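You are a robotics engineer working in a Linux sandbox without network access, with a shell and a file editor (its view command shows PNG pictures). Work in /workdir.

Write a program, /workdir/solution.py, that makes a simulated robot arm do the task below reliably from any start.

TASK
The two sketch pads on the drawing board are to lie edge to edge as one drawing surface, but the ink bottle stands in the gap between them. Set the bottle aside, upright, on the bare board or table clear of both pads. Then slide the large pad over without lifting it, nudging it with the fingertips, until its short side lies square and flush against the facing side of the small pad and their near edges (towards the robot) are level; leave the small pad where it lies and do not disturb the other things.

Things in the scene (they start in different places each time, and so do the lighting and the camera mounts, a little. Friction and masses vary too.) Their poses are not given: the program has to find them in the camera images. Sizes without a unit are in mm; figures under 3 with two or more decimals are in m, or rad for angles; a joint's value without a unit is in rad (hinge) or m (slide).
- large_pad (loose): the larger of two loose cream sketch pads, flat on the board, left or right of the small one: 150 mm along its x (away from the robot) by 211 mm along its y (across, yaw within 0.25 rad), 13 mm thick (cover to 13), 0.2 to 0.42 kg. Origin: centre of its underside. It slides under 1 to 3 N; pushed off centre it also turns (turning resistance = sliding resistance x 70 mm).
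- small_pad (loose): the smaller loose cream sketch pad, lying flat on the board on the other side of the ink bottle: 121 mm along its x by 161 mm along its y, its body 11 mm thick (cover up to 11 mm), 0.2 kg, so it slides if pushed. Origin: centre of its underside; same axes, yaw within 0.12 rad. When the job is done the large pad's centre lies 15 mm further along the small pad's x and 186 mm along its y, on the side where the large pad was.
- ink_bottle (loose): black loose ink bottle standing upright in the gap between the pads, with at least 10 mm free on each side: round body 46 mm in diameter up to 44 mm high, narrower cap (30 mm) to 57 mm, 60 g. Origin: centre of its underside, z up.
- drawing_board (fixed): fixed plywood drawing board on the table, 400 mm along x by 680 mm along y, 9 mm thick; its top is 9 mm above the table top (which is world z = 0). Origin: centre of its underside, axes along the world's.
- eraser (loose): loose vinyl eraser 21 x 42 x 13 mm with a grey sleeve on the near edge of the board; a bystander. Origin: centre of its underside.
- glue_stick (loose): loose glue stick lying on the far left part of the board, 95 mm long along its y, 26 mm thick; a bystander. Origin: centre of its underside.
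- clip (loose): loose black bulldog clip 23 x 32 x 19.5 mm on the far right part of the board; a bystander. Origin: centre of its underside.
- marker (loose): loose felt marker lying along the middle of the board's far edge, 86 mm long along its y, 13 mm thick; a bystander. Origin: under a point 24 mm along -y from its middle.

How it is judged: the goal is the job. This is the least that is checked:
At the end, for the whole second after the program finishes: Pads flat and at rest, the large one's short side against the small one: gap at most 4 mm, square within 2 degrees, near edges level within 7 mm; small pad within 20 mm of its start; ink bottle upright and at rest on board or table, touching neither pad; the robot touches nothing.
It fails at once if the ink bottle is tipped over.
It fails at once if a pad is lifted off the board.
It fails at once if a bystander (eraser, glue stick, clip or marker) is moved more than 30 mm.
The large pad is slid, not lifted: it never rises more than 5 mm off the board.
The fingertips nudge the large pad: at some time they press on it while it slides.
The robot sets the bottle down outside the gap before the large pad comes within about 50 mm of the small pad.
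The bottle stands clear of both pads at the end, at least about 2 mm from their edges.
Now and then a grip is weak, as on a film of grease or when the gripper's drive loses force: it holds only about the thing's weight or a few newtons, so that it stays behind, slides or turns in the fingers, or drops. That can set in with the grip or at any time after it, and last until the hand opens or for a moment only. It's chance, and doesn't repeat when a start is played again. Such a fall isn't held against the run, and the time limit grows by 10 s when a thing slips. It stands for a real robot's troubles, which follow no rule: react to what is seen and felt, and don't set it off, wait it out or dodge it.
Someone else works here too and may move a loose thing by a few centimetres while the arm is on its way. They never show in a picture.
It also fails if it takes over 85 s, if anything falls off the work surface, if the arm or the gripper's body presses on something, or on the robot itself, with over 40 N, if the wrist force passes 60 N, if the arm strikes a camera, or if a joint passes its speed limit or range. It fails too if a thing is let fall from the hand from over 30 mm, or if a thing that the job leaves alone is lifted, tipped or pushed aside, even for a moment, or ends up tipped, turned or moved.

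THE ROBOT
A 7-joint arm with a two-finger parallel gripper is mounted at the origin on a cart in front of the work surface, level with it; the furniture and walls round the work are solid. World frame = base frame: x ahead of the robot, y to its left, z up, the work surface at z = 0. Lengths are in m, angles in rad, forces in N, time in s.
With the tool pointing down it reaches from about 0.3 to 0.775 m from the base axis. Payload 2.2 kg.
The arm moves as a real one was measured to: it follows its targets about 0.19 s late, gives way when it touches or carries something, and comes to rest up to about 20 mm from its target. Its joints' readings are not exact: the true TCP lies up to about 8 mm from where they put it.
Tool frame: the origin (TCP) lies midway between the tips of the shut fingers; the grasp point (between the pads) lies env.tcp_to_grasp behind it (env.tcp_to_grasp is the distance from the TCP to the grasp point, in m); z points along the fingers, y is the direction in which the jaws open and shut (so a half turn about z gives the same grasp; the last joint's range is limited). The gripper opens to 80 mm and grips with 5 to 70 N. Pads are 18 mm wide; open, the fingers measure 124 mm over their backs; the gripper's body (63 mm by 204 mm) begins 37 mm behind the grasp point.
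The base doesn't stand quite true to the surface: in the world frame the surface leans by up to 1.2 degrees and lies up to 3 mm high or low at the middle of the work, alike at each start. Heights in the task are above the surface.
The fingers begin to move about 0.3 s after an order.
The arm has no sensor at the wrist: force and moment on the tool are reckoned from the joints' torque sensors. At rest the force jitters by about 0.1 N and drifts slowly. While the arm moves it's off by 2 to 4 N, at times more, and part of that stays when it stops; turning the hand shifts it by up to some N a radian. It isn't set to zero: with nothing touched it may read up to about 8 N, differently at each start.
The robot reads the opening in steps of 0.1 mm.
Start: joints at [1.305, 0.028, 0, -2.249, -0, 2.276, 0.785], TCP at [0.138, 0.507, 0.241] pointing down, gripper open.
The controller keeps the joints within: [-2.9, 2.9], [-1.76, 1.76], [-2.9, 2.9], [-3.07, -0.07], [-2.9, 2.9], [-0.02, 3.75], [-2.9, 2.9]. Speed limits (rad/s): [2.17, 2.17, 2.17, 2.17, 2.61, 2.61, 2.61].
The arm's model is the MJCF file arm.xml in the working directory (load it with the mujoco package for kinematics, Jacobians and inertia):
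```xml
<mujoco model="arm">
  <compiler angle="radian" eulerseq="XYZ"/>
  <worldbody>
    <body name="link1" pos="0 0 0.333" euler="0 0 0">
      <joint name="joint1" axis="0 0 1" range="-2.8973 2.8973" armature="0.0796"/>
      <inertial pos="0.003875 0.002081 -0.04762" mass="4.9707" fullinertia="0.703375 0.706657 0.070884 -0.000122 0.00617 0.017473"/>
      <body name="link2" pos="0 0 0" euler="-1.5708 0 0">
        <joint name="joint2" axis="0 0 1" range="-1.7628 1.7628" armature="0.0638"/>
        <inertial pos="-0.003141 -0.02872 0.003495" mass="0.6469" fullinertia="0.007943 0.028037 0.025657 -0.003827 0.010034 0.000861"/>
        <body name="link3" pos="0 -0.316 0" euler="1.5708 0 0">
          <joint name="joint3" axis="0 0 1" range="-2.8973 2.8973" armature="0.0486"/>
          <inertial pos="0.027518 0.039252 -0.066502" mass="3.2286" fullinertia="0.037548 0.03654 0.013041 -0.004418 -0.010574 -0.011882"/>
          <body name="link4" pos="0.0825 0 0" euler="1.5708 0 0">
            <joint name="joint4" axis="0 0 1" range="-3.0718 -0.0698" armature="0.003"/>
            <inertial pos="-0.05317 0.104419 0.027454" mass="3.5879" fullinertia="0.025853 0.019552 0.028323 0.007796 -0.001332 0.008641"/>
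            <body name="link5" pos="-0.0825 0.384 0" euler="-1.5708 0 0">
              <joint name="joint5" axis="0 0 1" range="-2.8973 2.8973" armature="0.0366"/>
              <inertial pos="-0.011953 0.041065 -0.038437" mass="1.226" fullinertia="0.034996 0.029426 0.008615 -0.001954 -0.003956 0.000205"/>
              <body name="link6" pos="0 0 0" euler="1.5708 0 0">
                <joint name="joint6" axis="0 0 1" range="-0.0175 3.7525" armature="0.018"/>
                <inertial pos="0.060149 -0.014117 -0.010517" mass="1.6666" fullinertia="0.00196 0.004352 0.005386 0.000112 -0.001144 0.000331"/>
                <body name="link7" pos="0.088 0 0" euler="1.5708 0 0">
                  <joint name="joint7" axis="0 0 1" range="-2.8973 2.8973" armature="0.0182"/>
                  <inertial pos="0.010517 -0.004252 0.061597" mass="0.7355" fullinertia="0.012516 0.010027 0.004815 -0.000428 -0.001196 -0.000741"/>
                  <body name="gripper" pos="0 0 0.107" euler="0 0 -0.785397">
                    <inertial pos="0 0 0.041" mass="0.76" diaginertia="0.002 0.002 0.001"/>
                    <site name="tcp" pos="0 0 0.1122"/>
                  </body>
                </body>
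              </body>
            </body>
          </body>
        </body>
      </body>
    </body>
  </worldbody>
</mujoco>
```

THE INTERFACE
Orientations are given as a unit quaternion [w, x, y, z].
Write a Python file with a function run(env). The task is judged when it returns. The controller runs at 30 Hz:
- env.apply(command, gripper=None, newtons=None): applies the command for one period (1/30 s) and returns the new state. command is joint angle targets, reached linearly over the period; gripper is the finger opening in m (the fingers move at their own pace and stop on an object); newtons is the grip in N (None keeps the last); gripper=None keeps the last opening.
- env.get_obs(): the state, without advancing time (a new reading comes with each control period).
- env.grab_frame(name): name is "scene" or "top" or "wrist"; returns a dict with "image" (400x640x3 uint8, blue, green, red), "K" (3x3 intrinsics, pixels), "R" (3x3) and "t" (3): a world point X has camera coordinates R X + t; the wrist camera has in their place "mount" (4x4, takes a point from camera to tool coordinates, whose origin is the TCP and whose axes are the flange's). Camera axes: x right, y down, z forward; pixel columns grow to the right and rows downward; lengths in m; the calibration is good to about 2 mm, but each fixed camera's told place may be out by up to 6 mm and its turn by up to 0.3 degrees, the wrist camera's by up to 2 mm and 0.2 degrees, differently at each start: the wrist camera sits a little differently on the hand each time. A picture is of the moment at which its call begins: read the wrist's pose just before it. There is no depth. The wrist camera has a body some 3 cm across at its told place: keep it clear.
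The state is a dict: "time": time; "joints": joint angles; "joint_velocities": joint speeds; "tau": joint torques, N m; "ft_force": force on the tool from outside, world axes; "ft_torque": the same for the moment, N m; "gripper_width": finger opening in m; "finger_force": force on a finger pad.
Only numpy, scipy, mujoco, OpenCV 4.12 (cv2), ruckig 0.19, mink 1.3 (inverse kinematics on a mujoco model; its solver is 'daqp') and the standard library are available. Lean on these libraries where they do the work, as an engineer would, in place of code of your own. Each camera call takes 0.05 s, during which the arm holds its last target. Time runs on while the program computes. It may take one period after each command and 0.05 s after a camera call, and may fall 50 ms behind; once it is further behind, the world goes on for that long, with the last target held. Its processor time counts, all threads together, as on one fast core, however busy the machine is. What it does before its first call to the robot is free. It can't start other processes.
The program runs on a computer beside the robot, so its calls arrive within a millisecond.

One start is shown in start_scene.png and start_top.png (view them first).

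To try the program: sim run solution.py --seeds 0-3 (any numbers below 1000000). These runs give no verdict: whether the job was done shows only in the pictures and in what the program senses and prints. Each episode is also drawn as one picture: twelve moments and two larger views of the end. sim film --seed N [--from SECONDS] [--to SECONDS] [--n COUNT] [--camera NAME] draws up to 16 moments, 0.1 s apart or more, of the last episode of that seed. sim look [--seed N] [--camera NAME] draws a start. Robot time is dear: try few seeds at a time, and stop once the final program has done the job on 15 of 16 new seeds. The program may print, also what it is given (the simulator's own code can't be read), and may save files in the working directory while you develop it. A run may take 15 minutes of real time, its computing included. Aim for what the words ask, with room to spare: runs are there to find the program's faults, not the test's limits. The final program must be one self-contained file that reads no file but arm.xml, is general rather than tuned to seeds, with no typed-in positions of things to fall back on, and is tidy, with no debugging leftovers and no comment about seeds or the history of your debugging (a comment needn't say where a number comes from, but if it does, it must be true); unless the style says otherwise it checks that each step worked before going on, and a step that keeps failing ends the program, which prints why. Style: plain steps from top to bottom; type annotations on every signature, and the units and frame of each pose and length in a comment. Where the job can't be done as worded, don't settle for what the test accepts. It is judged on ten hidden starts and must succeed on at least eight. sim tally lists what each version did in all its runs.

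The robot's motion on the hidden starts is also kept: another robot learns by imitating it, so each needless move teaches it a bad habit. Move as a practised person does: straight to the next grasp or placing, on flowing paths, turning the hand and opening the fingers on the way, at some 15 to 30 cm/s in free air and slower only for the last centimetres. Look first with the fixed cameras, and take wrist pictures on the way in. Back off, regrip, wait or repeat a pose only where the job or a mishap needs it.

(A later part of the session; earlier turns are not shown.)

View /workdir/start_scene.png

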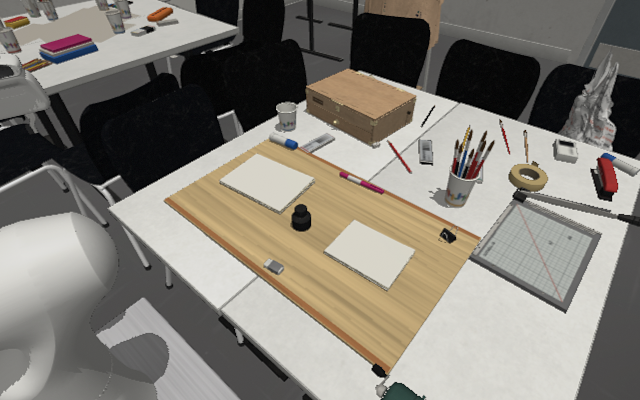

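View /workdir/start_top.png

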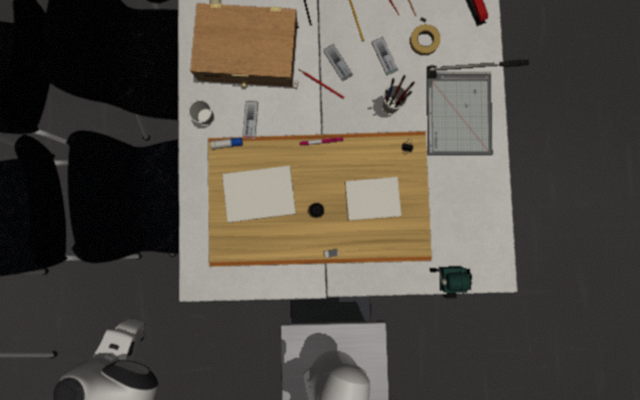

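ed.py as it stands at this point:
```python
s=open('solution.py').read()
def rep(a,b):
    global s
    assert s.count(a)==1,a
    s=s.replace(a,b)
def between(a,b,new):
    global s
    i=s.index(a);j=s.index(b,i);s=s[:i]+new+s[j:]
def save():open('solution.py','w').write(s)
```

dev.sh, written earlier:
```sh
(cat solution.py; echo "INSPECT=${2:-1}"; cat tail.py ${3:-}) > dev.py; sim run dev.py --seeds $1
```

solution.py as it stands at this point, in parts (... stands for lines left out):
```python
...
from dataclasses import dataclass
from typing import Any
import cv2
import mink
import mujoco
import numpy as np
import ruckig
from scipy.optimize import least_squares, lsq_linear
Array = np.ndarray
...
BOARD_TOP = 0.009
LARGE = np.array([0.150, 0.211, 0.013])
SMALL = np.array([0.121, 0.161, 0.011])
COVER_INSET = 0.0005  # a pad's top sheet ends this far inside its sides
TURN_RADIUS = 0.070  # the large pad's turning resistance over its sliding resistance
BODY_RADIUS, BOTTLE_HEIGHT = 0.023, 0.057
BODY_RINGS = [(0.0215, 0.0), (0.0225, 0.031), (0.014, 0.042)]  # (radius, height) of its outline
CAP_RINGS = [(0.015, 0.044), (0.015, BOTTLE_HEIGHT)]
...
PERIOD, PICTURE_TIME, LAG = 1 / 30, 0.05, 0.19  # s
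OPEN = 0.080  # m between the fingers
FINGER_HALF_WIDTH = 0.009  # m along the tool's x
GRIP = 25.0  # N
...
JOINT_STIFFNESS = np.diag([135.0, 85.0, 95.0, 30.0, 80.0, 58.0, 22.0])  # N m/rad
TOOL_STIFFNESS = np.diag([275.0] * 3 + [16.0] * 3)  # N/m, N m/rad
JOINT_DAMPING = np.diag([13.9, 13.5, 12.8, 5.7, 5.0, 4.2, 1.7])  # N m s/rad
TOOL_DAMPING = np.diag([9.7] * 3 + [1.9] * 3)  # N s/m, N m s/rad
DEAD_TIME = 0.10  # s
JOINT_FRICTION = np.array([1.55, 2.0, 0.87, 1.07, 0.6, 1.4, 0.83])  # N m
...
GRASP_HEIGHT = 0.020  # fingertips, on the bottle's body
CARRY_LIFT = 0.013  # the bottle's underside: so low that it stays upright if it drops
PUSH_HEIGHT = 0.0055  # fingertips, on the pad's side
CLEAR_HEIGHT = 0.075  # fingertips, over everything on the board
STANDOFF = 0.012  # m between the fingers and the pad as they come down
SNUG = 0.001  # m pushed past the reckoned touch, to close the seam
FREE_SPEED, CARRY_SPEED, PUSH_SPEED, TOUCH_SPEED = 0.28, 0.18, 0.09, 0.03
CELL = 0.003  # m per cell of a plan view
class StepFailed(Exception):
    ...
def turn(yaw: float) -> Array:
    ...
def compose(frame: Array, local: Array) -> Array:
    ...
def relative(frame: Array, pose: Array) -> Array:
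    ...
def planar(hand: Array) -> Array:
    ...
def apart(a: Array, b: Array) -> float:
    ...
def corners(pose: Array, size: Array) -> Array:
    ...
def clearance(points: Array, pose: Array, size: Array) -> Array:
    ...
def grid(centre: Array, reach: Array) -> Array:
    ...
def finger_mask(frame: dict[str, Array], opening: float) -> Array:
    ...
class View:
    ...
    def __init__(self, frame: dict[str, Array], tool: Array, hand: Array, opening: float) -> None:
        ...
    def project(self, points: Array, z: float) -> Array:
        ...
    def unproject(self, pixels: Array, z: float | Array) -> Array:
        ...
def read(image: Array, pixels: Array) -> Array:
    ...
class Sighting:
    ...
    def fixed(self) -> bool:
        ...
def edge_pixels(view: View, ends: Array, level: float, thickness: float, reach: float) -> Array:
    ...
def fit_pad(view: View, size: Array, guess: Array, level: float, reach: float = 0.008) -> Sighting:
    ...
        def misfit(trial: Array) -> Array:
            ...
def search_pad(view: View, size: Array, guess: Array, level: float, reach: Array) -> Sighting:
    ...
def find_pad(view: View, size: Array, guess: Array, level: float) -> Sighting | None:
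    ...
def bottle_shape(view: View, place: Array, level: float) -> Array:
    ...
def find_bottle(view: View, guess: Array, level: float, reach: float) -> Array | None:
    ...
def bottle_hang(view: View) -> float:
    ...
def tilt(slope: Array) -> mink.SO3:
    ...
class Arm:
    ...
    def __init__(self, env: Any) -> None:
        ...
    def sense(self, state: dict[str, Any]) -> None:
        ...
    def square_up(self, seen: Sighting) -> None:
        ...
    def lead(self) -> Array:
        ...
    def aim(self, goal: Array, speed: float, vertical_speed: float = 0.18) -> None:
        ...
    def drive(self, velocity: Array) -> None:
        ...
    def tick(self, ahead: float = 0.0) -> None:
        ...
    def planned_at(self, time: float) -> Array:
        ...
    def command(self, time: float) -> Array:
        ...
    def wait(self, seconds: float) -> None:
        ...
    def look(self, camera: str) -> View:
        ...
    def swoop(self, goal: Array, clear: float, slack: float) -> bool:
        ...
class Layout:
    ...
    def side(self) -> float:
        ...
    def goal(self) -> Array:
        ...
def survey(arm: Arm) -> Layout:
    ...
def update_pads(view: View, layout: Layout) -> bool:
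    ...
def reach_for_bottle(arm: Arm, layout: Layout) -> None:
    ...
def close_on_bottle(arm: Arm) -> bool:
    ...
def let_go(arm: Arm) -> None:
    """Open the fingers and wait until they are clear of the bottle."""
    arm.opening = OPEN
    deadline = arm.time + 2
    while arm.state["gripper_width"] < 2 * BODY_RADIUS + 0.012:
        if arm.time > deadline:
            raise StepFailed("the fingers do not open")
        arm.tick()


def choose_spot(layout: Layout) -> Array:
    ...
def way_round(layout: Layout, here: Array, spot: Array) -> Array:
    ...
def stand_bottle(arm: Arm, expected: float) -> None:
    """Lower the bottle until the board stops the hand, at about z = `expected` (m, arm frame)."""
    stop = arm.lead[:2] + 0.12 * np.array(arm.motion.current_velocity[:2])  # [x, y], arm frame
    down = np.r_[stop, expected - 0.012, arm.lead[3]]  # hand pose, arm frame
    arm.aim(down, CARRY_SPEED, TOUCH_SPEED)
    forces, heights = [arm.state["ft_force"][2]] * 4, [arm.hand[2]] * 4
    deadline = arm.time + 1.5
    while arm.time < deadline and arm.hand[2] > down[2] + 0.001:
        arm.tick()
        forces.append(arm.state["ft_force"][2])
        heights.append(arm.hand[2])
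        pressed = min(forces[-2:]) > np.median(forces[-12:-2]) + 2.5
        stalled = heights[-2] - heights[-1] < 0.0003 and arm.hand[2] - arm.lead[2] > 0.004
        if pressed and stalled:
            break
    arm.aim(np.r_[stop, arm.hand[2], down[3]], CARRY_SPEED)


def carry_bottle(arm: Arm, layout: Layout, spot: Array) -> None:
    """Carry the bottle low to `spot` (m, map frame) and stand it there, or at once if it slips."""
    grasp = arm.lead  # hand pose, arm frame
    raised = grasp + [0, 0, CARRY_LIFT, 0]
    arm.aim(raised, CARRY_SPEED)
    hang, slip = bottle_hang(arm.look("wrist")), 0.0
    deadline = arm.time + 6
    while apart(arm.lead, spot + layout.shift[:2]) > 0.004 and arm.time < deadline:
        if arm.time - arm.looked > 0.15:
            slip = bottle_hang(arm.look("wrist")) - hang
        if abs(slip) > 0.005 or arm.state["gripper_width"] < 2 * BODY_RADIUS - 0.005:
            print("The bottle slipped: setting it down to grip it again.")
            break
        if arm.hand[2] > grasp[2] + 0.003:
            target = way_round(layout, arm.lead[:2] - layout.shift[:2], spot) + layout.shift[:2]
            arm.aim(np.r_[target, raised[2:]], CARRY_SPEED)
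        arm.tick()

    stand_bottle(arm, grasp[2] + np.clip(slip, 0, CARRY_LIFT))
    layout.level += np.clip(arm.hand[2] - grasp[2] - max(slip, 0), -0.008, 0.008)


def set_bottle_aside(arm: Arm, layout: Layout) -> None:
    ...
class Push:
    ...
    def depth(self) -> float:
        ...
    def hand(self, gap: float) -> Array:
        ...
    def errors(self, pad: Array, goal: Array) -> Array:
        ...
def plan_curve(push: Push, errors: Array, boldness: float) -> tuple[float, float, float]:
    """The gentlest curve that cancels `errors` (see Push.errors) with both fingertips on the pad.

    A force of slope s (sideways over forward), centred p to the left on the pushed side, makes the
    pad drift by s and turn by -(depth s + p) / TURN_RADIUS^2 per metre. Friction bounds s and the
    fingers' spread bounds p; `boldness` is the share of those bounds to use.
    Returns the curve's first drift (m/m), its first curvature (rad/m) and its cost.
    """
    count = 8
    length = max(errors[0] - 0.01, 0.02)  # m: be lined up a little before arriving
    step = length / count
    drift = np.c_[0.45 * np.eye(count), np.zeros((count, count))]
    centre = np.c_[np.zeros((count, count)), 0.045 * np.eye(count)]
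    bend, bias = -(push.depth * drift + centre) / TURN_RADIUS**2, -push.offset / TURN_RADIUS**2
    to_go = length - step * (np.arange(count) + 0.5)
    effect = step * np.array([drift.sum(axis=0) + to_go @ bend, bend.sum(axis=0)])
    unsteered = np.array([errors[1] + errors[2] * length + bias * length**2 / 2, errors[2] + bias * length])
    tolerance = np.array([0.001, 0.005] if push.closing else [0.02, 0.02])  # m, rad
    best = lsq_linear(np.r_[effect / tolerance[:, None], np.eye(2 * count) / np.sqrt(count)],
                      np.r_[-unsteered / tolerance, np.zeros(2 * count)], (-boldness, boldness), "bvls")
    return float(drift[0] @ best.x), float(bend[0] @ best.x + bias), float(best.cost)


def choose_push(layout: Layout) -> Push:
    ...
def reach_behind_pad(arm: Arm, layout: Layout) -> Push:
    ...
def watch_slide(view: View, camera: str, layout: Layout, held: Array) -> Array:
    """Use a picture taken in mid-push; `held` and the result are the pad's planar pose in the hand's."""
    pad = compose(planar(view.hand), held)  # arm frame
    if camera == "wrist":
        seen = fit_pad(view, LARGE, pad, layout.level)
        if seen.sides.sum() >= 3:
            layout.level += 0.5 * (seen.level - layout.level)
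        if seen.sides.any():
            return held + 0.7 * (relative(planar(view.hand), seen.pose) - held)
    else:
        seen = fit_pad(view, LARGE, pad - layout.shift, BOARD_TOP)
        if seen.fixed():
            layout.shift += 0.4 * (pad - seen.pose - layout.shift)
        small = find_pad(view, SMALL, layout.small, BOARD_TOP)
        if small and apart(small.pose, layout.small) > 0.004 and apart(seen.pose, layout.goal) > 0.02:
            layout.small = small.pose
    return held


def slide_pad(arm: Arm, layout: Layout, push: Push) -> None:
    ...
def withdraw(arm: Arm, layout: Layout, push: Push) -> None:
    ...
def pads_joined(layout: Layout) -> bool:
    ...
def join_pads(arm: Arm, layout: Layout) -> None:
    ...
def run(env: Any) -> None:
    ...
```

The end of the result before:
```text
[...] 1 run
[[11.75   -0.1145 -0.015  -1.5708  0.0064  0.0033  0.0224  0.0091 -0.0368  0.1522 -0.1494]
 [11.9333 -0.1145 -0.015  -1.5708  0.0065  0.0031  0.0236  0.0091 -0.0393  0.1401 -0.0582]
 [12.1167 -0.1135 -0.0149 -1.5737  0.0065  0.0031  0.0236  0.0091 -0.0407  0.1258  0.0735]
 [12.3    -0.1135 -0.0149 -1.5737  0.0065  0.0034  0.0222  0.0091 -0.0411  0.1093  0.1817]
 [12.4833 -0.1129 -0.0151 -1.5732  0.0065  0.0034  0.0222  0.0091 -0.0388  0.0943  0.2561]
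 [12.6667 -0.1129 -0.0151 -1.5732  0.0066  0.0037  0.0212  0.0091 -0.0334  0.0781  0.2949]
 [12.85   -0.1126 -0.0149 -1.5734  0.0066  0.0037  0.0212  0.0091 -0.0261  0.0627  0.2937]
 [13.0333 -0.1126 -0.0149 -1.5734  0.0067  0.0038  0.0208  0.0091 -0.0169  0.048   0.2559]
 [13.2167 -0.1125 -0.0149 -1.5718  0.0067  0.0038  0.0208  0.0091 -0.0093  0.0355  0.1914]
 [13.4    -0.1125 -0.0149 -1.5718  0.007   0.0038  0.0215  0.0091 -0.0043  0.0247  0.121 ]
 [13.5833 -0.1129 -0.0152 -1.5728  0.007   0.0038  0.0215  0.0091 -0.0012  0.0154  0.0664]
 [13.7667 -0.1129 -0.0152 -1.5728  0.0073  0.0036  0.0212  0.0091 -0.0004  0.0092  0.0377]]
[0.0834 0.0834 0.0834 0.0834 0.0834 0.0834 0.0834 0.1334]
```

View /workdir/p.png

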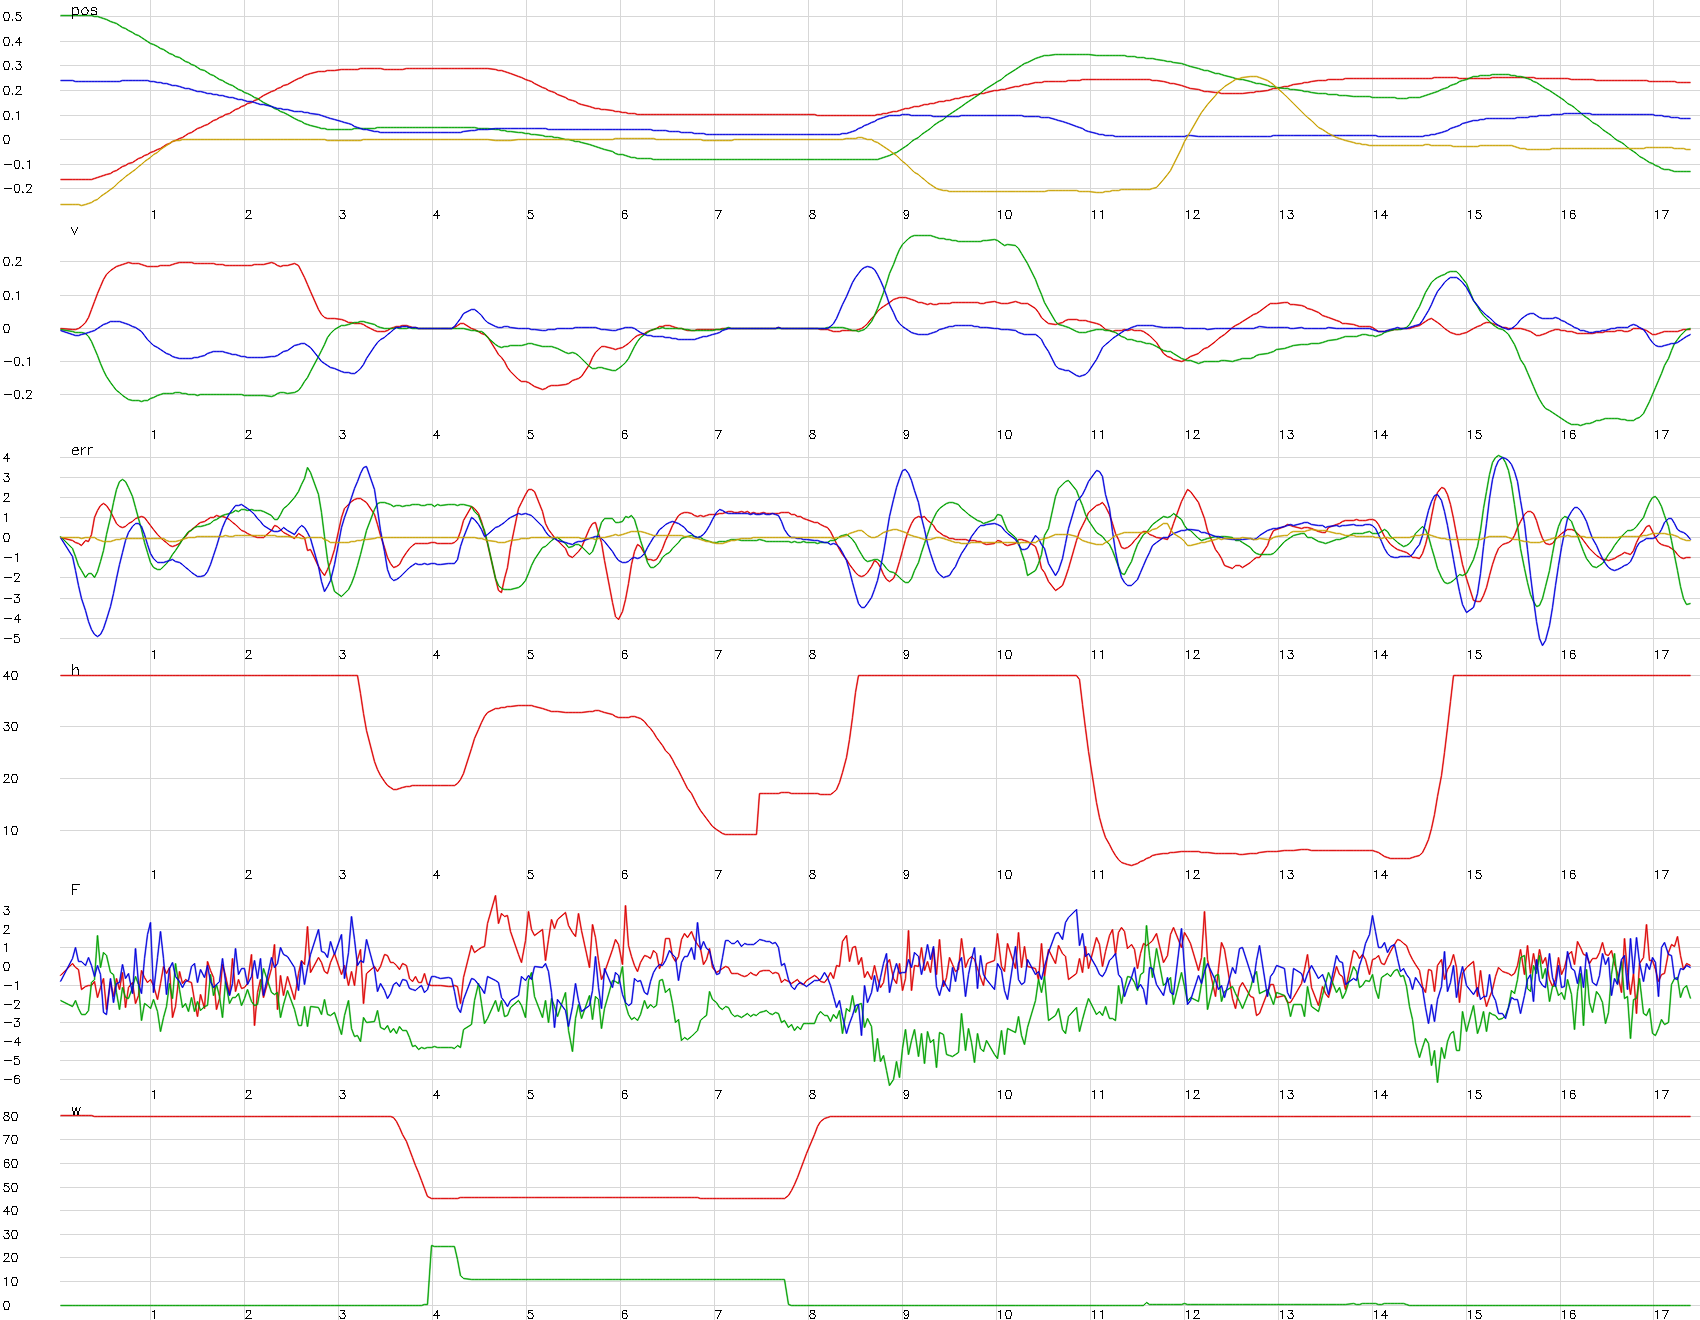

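```bash
cd /workdir; cat > seam.py <<'E'
import pickle,sys,numpy as np,cv2,solution as S
np.set_printoptions(precision=4,suppress=True,linewidth=200);o=[]
for i in sys.argv[1:]:
    L=pickle.load(open(f'data/run_{i}.pkl','rb'));l=pickle.loads(L['ev'][-1][2])
    top=[f for f in L['fr'] if 'R' in f[1]][-1];v=S.View(*top[1:]);c=v.project((l['large'][:2]+l['small'][:2])/2,.02).astype(int)-[80,50]
    im=cv2.resize(top[1]['image'][c[1]:c[1]+100,c[0]:c[0]+160],None,fx=4,fy=4,interpolation=0)
    for p,sz in((l['large'],S.LARGE),(l['small'],S.SMALL)):
        for q in (v.project(S.corners(p,sz),.009+sz[2])-c+.5)*4:cv2.circle(im,np.int32(q),2,(0,0,255),-1)
        print(i,S.fit_pad(v,sz,p,.009).sides)
    te=[e[1] for e in L['ev'] if e[0]=='slide_pad'][-1];w=[f for f in L['fr'] if 'mount' in f[1] and f[0]<te][-1];wi=w[1]['image'].copy();wi[S.View(*w[1:]).fingers,2]=160
    o.append(np.hstack([wi,im,L['fr'][-1][1]['image']]))
cv2.imwrite('m.png',np.vstack(o))
E
python seam.py 836024
```

View /workdir/m.png

View /workdir/pics/film_7_5.png

```text
836024 [ True  True  True False]
836024 [ True False  True  True]
```

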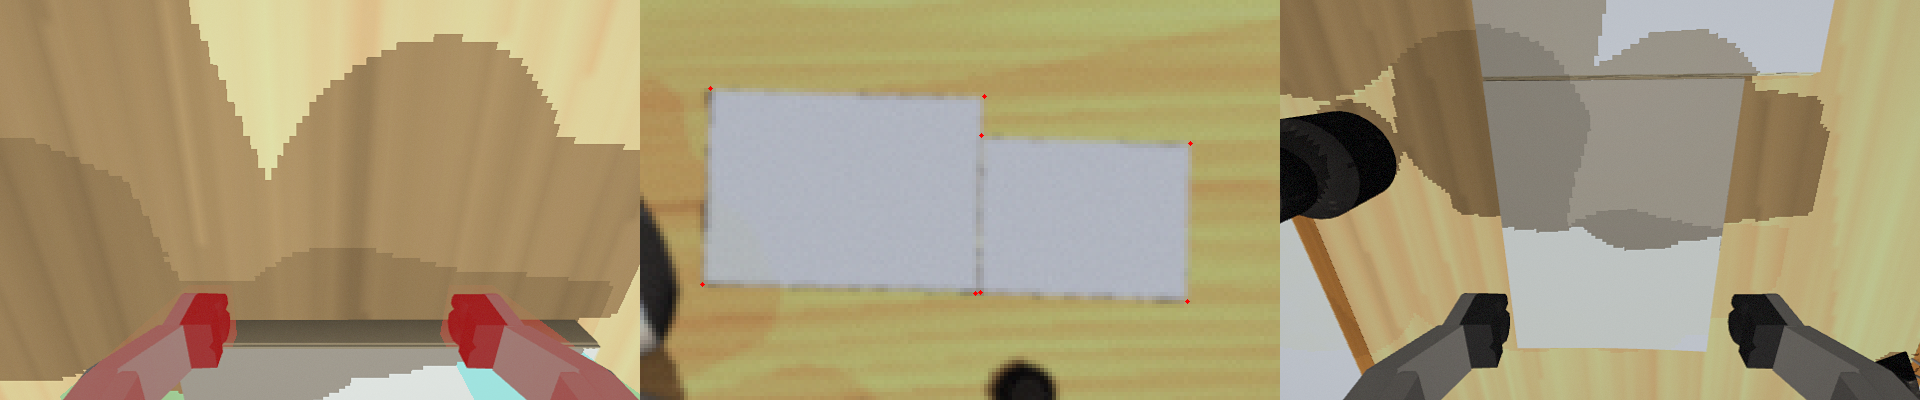

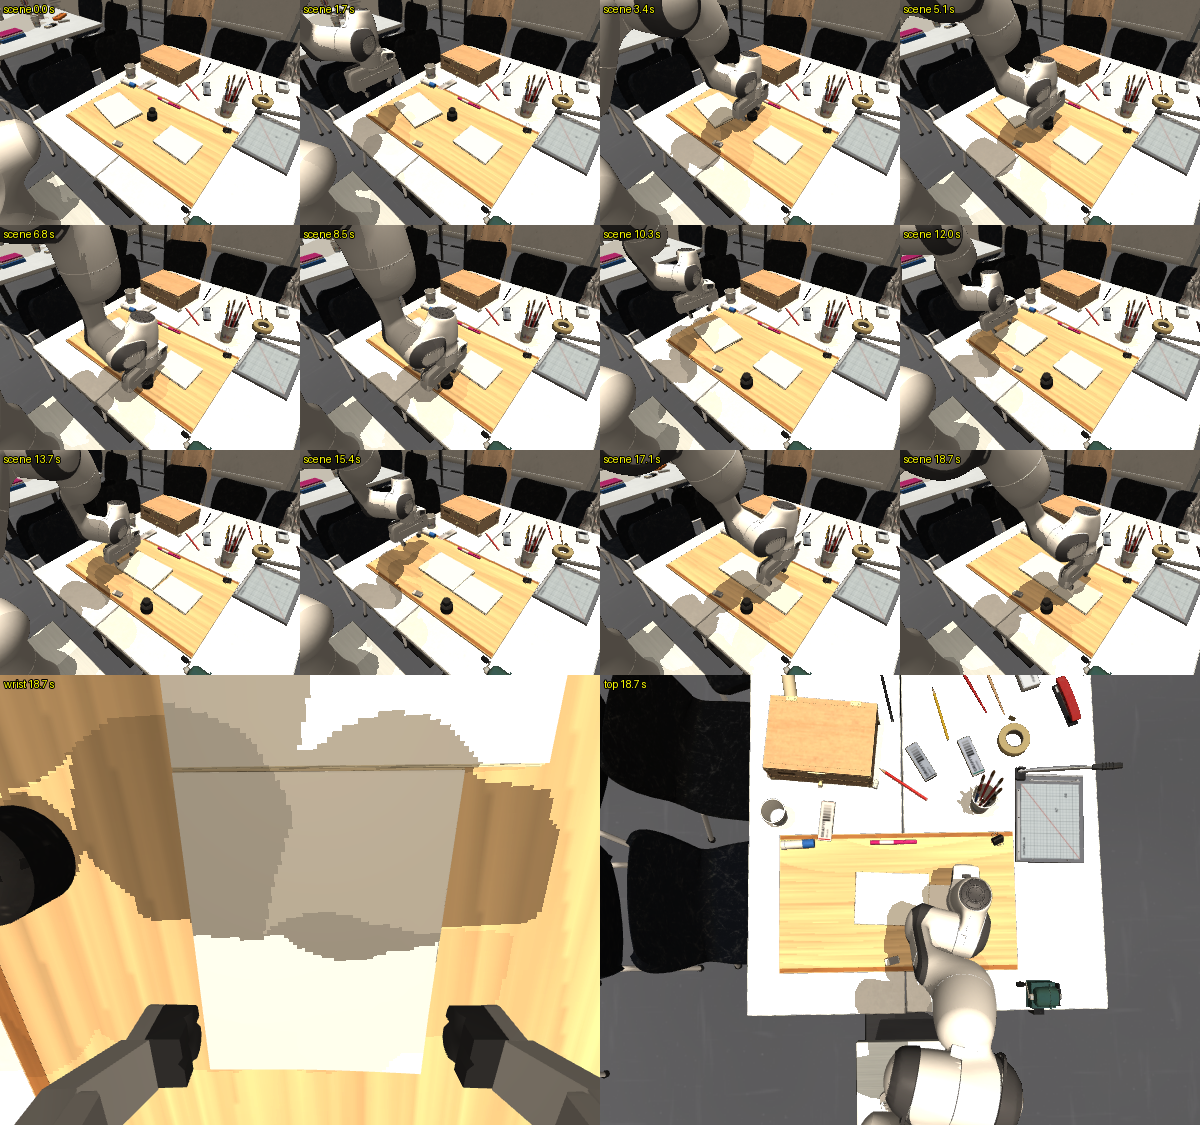

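```bash
cd /workdir; python - <<'E'
from ed import *
rep("max(errors[0] - 0.01, 0.02)","max(errors[0] - 0.02, 0.015)")
between("    tolerance = np.array([0.001","    return float(drift[0]",'''    tolerance = np.array([0.002, 0.005] if push.closing else [0.02, 0.02])  # m, rad
    effort = np.r_[np.eye(2 * count), bend / 8] / np.sqrt(count)  # little of the bounds, little turning
    idle = np.r_[np.zeros(2 * count), np.full(count, -bias / 8)] / np.sqrt(count)
    best = lsq_linear(np.r_[effect / tolerance[:, None], effort], np.r_[-unsteered / tolerance, idle],
                      bounds=(-boldness, boldness), method="bvls")
''')
rep("arm.hand[2] > down[2] + 0.001","arm.hand[2] > down[2] + 0.003")
rep('arm.state["gripper_width"] < 2 * BODY_RADIUS + 0.012','arm.state["gripper_width"] < 2 * BODY_RADIUS + 0.003')
rep("wait until they are clear of the bottle","wait until they have left the bottle")
rep("    grasp = arm.lead  # hand pose, arm frame","    grasp = np.r_[arm.lead[:2], arm.hand[2], arm.lead[3]]  # hand pose, arm frame")
rep("        if seen.fixed():\n            layout.shift += 0.4","        if seen.sides.sum() >= 2:\n            layout.shift += 0.5")
save()
E
cat > t7.py <<'E'
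import solution as S,numpy as np
np.set_printoptions(precision=4,suppress=True)
for off in([-.036,.157,-.163],[-.051,-.166,.19],[.014,-.178,.227],[.06,.15,.3],[-.075,.16,0],[.09,.16,0],[.02,.04,0],[.006,0,0],[0,.005,.03]):
    L=S.Layout(np.array([.5,np.sign(off[1]),0]),np.array([.5,0,0]),0,0,0,0,0);G=L.goal;L.large=P=S.compose(G,np.array(off));p=S.choose_push(L);H=[]
    c=S.plan_curve(p,p.errors(P,G),.8)[2]
    while (e:=p.errors(P,G))[0]>.004:
        d,k,_=S.plan_curve(p,e,1);P=S.compose(P,np.r_[S.turn(p.heading)@[1,d],k]*.002);H.append([d,k,e[2],(-k*.0049-p.depth*d-p.offset)])
    print(off,p.closing,round(c,2),S.relative(G,P),abs(np.array(H)).max(0))
E
python t7.py; sh dev.sh 0-3 | tee out.txt | grep -v -e choose_spot -e withdraw -e let_go; python seam.py $(awk '/ id /{print $2}' out.txt)
```

View /workdir/m.png

```text
[-0.036, 0.157, -0.163] True 0.28 [-0.0004  0.0012  0.0046] [0.3014 6.1491 0.163  0.0248]
[-0.051, -0.166, 0.19] True 0.47 [-0.0005 -0.0012 -0.0067] [0.3604 8.019  0.19   0.034 ]
[0.014, -0.178, 0.227] True 0.02 [ 0.     -0.001   0.0022] [0.0253 1.8156 0.227  0.0062]
[0.06, 0.15, 0.3] False 0.79 [0.0034 0.1382 0.0119] [0.1454 8.0944 0.3    0.0336]
[-0.075, 0.16, 0] True 0.68 [-0.0005  0.0023  0.009 ] [0.3794 7.8725 0.2884 0.039 ]
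[0.09, 0.16, 0] True 1.58 [ 0.0004  0.0011 -0.0086] [ 0.3824 10.3851  0.3711  0.045 ]
[0.02, 0.04, 0] False 0.0 [0.004 0.04  0.   ] [0. 0. 0. 0.]
[0.006, 0, 0] False 0.0 [0.002 0.    0.   ] [0. 0. 0. 0.]
[0, 0.005, 0.03] True 0.03 [0.0001 0.001  0.0223] [0.0111 2.0671 0.03   0.0036]
seed 0: ran (17.7 s, 0.05 s of it while the program computed)
  peaks (forces smoothed over 0.04 s; joint_speed as a share of its limit): {'wrist_N': 11.35, 'joint_speed': 0.35}
  printed:
    0.08 survey [0.1378 0.5062 0.2393 1.3051] lev 0.0090 sl [0. 0.] sh [0. 0. 0.] off [ 0.0138 -0.1729  0.2296] 
    3.45 reach_for_bottle [0.5113 0.0372 0.0414 1.5694] lev 0.0190 sl [-0.0012 -0.0271] sh [-0.0011  0.0041  0.0202] off [ 0.0138 -0.1729  0.2296] 
    4.23 close_on_bottle [0.5107 0.0373 0.0383 1.5707] lev 0.0190 sl [-0.0012 -0.0271] sh [-0.0011  0.0041  0.0202] off [ 0.0135 -0.1727  0.2309] True
    6.43 carry_bottle [0.3906 0.1009 0.0353 1.5695] lev 0.0160 sl [-0.0012 -0.0271] sh [-0.0011  0.0041  0.0202] off [ 0.0135 -0.1727  0.2309] 
    9.85 reach_behind_pad [ 0.5617 -0.2712  0.0215  1.7104] lev 0.0143 sl [ 0.03   -0.0266] sh [ 0.     -0.0024  0.0212] off [ 0.0138 -0.1732  0.2297] Push(heading=1.5707963267948966, offset=np.float64(0.0075), closing=True)
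    13.70 slide_pad [ 0.5417 -0.0836  0.0189  1.4764] lev 0.0131 sl [ 0.03   -0.0266] sh [0.0002 0.0003 0.0284] off [0.     0.0004 0.0012] 
    14.58 pads_joined [ 0.5313 -0.1673  0.08    1.4826] lev 0.0131 sl [ 0.03   -0.0266] sh [0.0002 0.0003 0.0284] off [-0.0004  0.0009 -0.0061] 
    Done: the bottle stands aside and the pads lie edge to edge.
    small moved [-0.0001  0.      0.0044]
    id 818266
seed 1: ran (18.26 s, 0.06 s of it while the program computed)
  peaks (forces smoothed over 0.04 s; joint_speed as a share of its limit): {'wrist_N': 9.93, 'joint_speed': 0.34}
  printed:
    0.08 survey [0.1378 0.5062 0.2393 1.3049] lev 0.0090 sl [0. 0.] sh [0. 0. 0.] off [-0.006  -0.1824 -0.0542] 
    3.84 reach_for_bottle [0.5641 0.0411 0.0343 1.5708] lev 0.0127 sl [ 0.016  -0.0295] sh [ 0.006  -0.0037  0.0204] off [-0.006  -0.1824 -0.0542] 
    4.62 close_on_bottle [0.5657 0.0394 0.0329 1.5703] lev 0.0127 sl [ 0.016  -0.0295] sh [ 0.006  -0.0037  0.0204] off [-0.0058 -0.1821 -0.0538] True
    7.21 carry_bottle [0.4071 0.1784 0.0292 1.5716] lev 0.0090 sl [ 0.016  -0.0295] sh [ 0.006  -0.0037  0.0204] off [-0.0058 -0.1821 -0.0538] 
    11.01 reach_behind_pad [ 0.5424 -0.2789  0.0192  1.5497] lev 0.0135 sl [ 0.03   -0.0282] sh [ 0.0052 -0.009   0.0177] off [-0.0065 -0.183  -0.055 ] Push(heading=1.5707963267948966, offset=np.float64(0.0), closing=True)
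    14.22 slide_pad [ 0.5576 -0.0833  0.0186  1.6016] lev 0.0131 sl [ 0.03   -0.0282] sh [ 0.0059 -0.0062  0.0242] off [-0.0001  0.0007  0.0006] 
    15.14 pads_joined [ 0.5549 -0.1691  0.0821  1.6067] lev 0.0131 sl [ 0.03   -0.0282] sh [ 0.0059 -0.0062  0.0242] off [-0.0003  0.0018 -0.0033] 
    Done: the bottle stands aside and the pads lie edge to edge.
    small moved [ 0.0001 -0.0003  0.0013]
    id 787806
seed 2: ran (17.45 s, 0.05 s of it while the program computed)
  peaks (forces smoothed over 0.04 s; joint_speed as a share of its limit): {'wrist_N': 11.92, 'joint_speed': 0.34}
  printed:
    0.08 survey [0.1378 0.5062 0.2393 1.3049] lev 0.0090 sl [0. 0.] sh [0. 0. 0.] off [-0.0012 -0.176  -0.1395] 
    3.20 reach_for_bottle [0.5528 0.0322 0.0513 1.5654] lev 0.0138 sl [ 0.0186 -0.03  ] sh [-0.0017 -0.0008  0.0175] off [-0.0012 -0.176  -0.1395] 
    3.98 close_on_bottle [0.553  0.0286 0.0328 1.5672] lev 0.0138 sl [ 0.0186 -0.03  ] sh [-0.0017 -0.0008  0.0175] off [-0.0016 -0.1758 -0.1383] True
    6.47 carry_bottle [0.3816 0.136  0.0287 1.5695] lev 0.0098 sl [ 0.0186 -0.03  ] sh [-0.0017 -0.0008  0.0175] off [-0.0016 -0.1758 -0.1383] 
    10.13 reach_behind_pad [ 0.5095 -0.2771  0.0165  1.3723] lev 0.0123 sl [ 0.03 -0.03] sh [-0.0019 -0.0035  0.0176] off [-0.0012 -0.1766 -0.1402] Push(heading=1.5707963267948966, offset=np.float64(-0.0075), closing=True)
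    13.45 slide_pad [ 0.549  -0.0897  0.0179  1.5094] lev 0.0125 sl [ 0.03 -0.03] sh [-0.0016 -0.002   0.0258] off [-0.0001  0.0006  0.    ] 
    14.33 pads_joined [ 0.5406 -0.1736  0.0788  1.5147] lev 0.0125 sl [ 0.03 -0.03] sh [-0.0016 -0.002   0.0258] off [-0.0002  0.0007 -0.0012] 
    Done: the bottle stands aside and the pads lie edge to edge.
    small moved [-0.0001 -0.      0.0011]
    id 825216
seed 3: ran (16.83 s, 0.12 s of it while the program computed)
  peaks (forces smoothed over 0.04 s; joint_speed as a share of its limit): {'wrist_N': 10.35, 'joint_speed': 0.38}
  printed:
    0.08 survey [0.1378 0.5062 0.2393 1.305 ] lev 0.0090 sl [0. 0.] sh [0. 0. 0.] off [-0.0504 -0.1643  0.1915] 
    3.42 reach_for_bottle [0.5121 0.045  0.0368 1.5691] lev 0.0126 sl [ 0.0199 -0.0258] sh [0.004  0.0091 0.0127] off [-0.0504 -0.1643  0.1915] 
    4.21 close_on_bottle [0.5103 0.0451 0.0308 1.5706] lev 0.0126 sl [ 0.0199 -0.0258] sh [0.004  0.0091 0.0127] off [-0.0505 -0.1643  0.1915] True
    6.26 carry_bottle [0.397  0.1127 0.0281 1.5701] lev 0.0099 sl [ 0.0199 -0.0258] sh [0.004  0.0091 0.0127] off [-0.0505 -0.1643  0.1915] 
    9.57 reach_behind_pad [ 0.5319 -0.263   0.0235  1.7843] lev 0.0143 sl [ 0.03   -0.0264] sh [0.0029 0.0049 0.0087] off [-0.0503 -0.1643  0.1924] Push(heading=1.5707963267948966, offset=np.float64(0.015), closing=True)
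    12.78 slide_pad [ 0.5582 -0.0853  0.0186  1.5872] lev 0.0143 sl [ 0.03   -0.0264] sh [0.0025 0.0048 0.0179] off [-0.0008  0.0006 -0.0022] 
    13.66 pads_joined [ 0.5556 -0.1679  0.0804  1.5901] lev 0.0143 sl [ 0.03   -0.0264] sh [0.0025 0.0048 0.0179] off [0.0002 0.0002 0.0041] 
    Done: the bottle stands aside and the pads lie edge to edge.
    small moved [-0.0001  0.0002 -0.0031]
    id 831696
seed 0 drawn, picture: /workdir/pics/film_11_0.png
seed 1 drawn, picture: /workdir/pics/film_11_1.png
seed 2 drawn, picture: /workdir/pics/film_11_2.png
seed 3 drawn, picture: /workdir/pics/film_11_3.png
4 run
818266 [ True False  True  True]
818266 [ True  True  True False]
787806 [ True False  True  True]
787806 [ True  True  True False]
825216 [ True False  True  True]
825216 [ True  True  True False]
831696 [ True False  True  True]
831696 [ True  True  True False]
```

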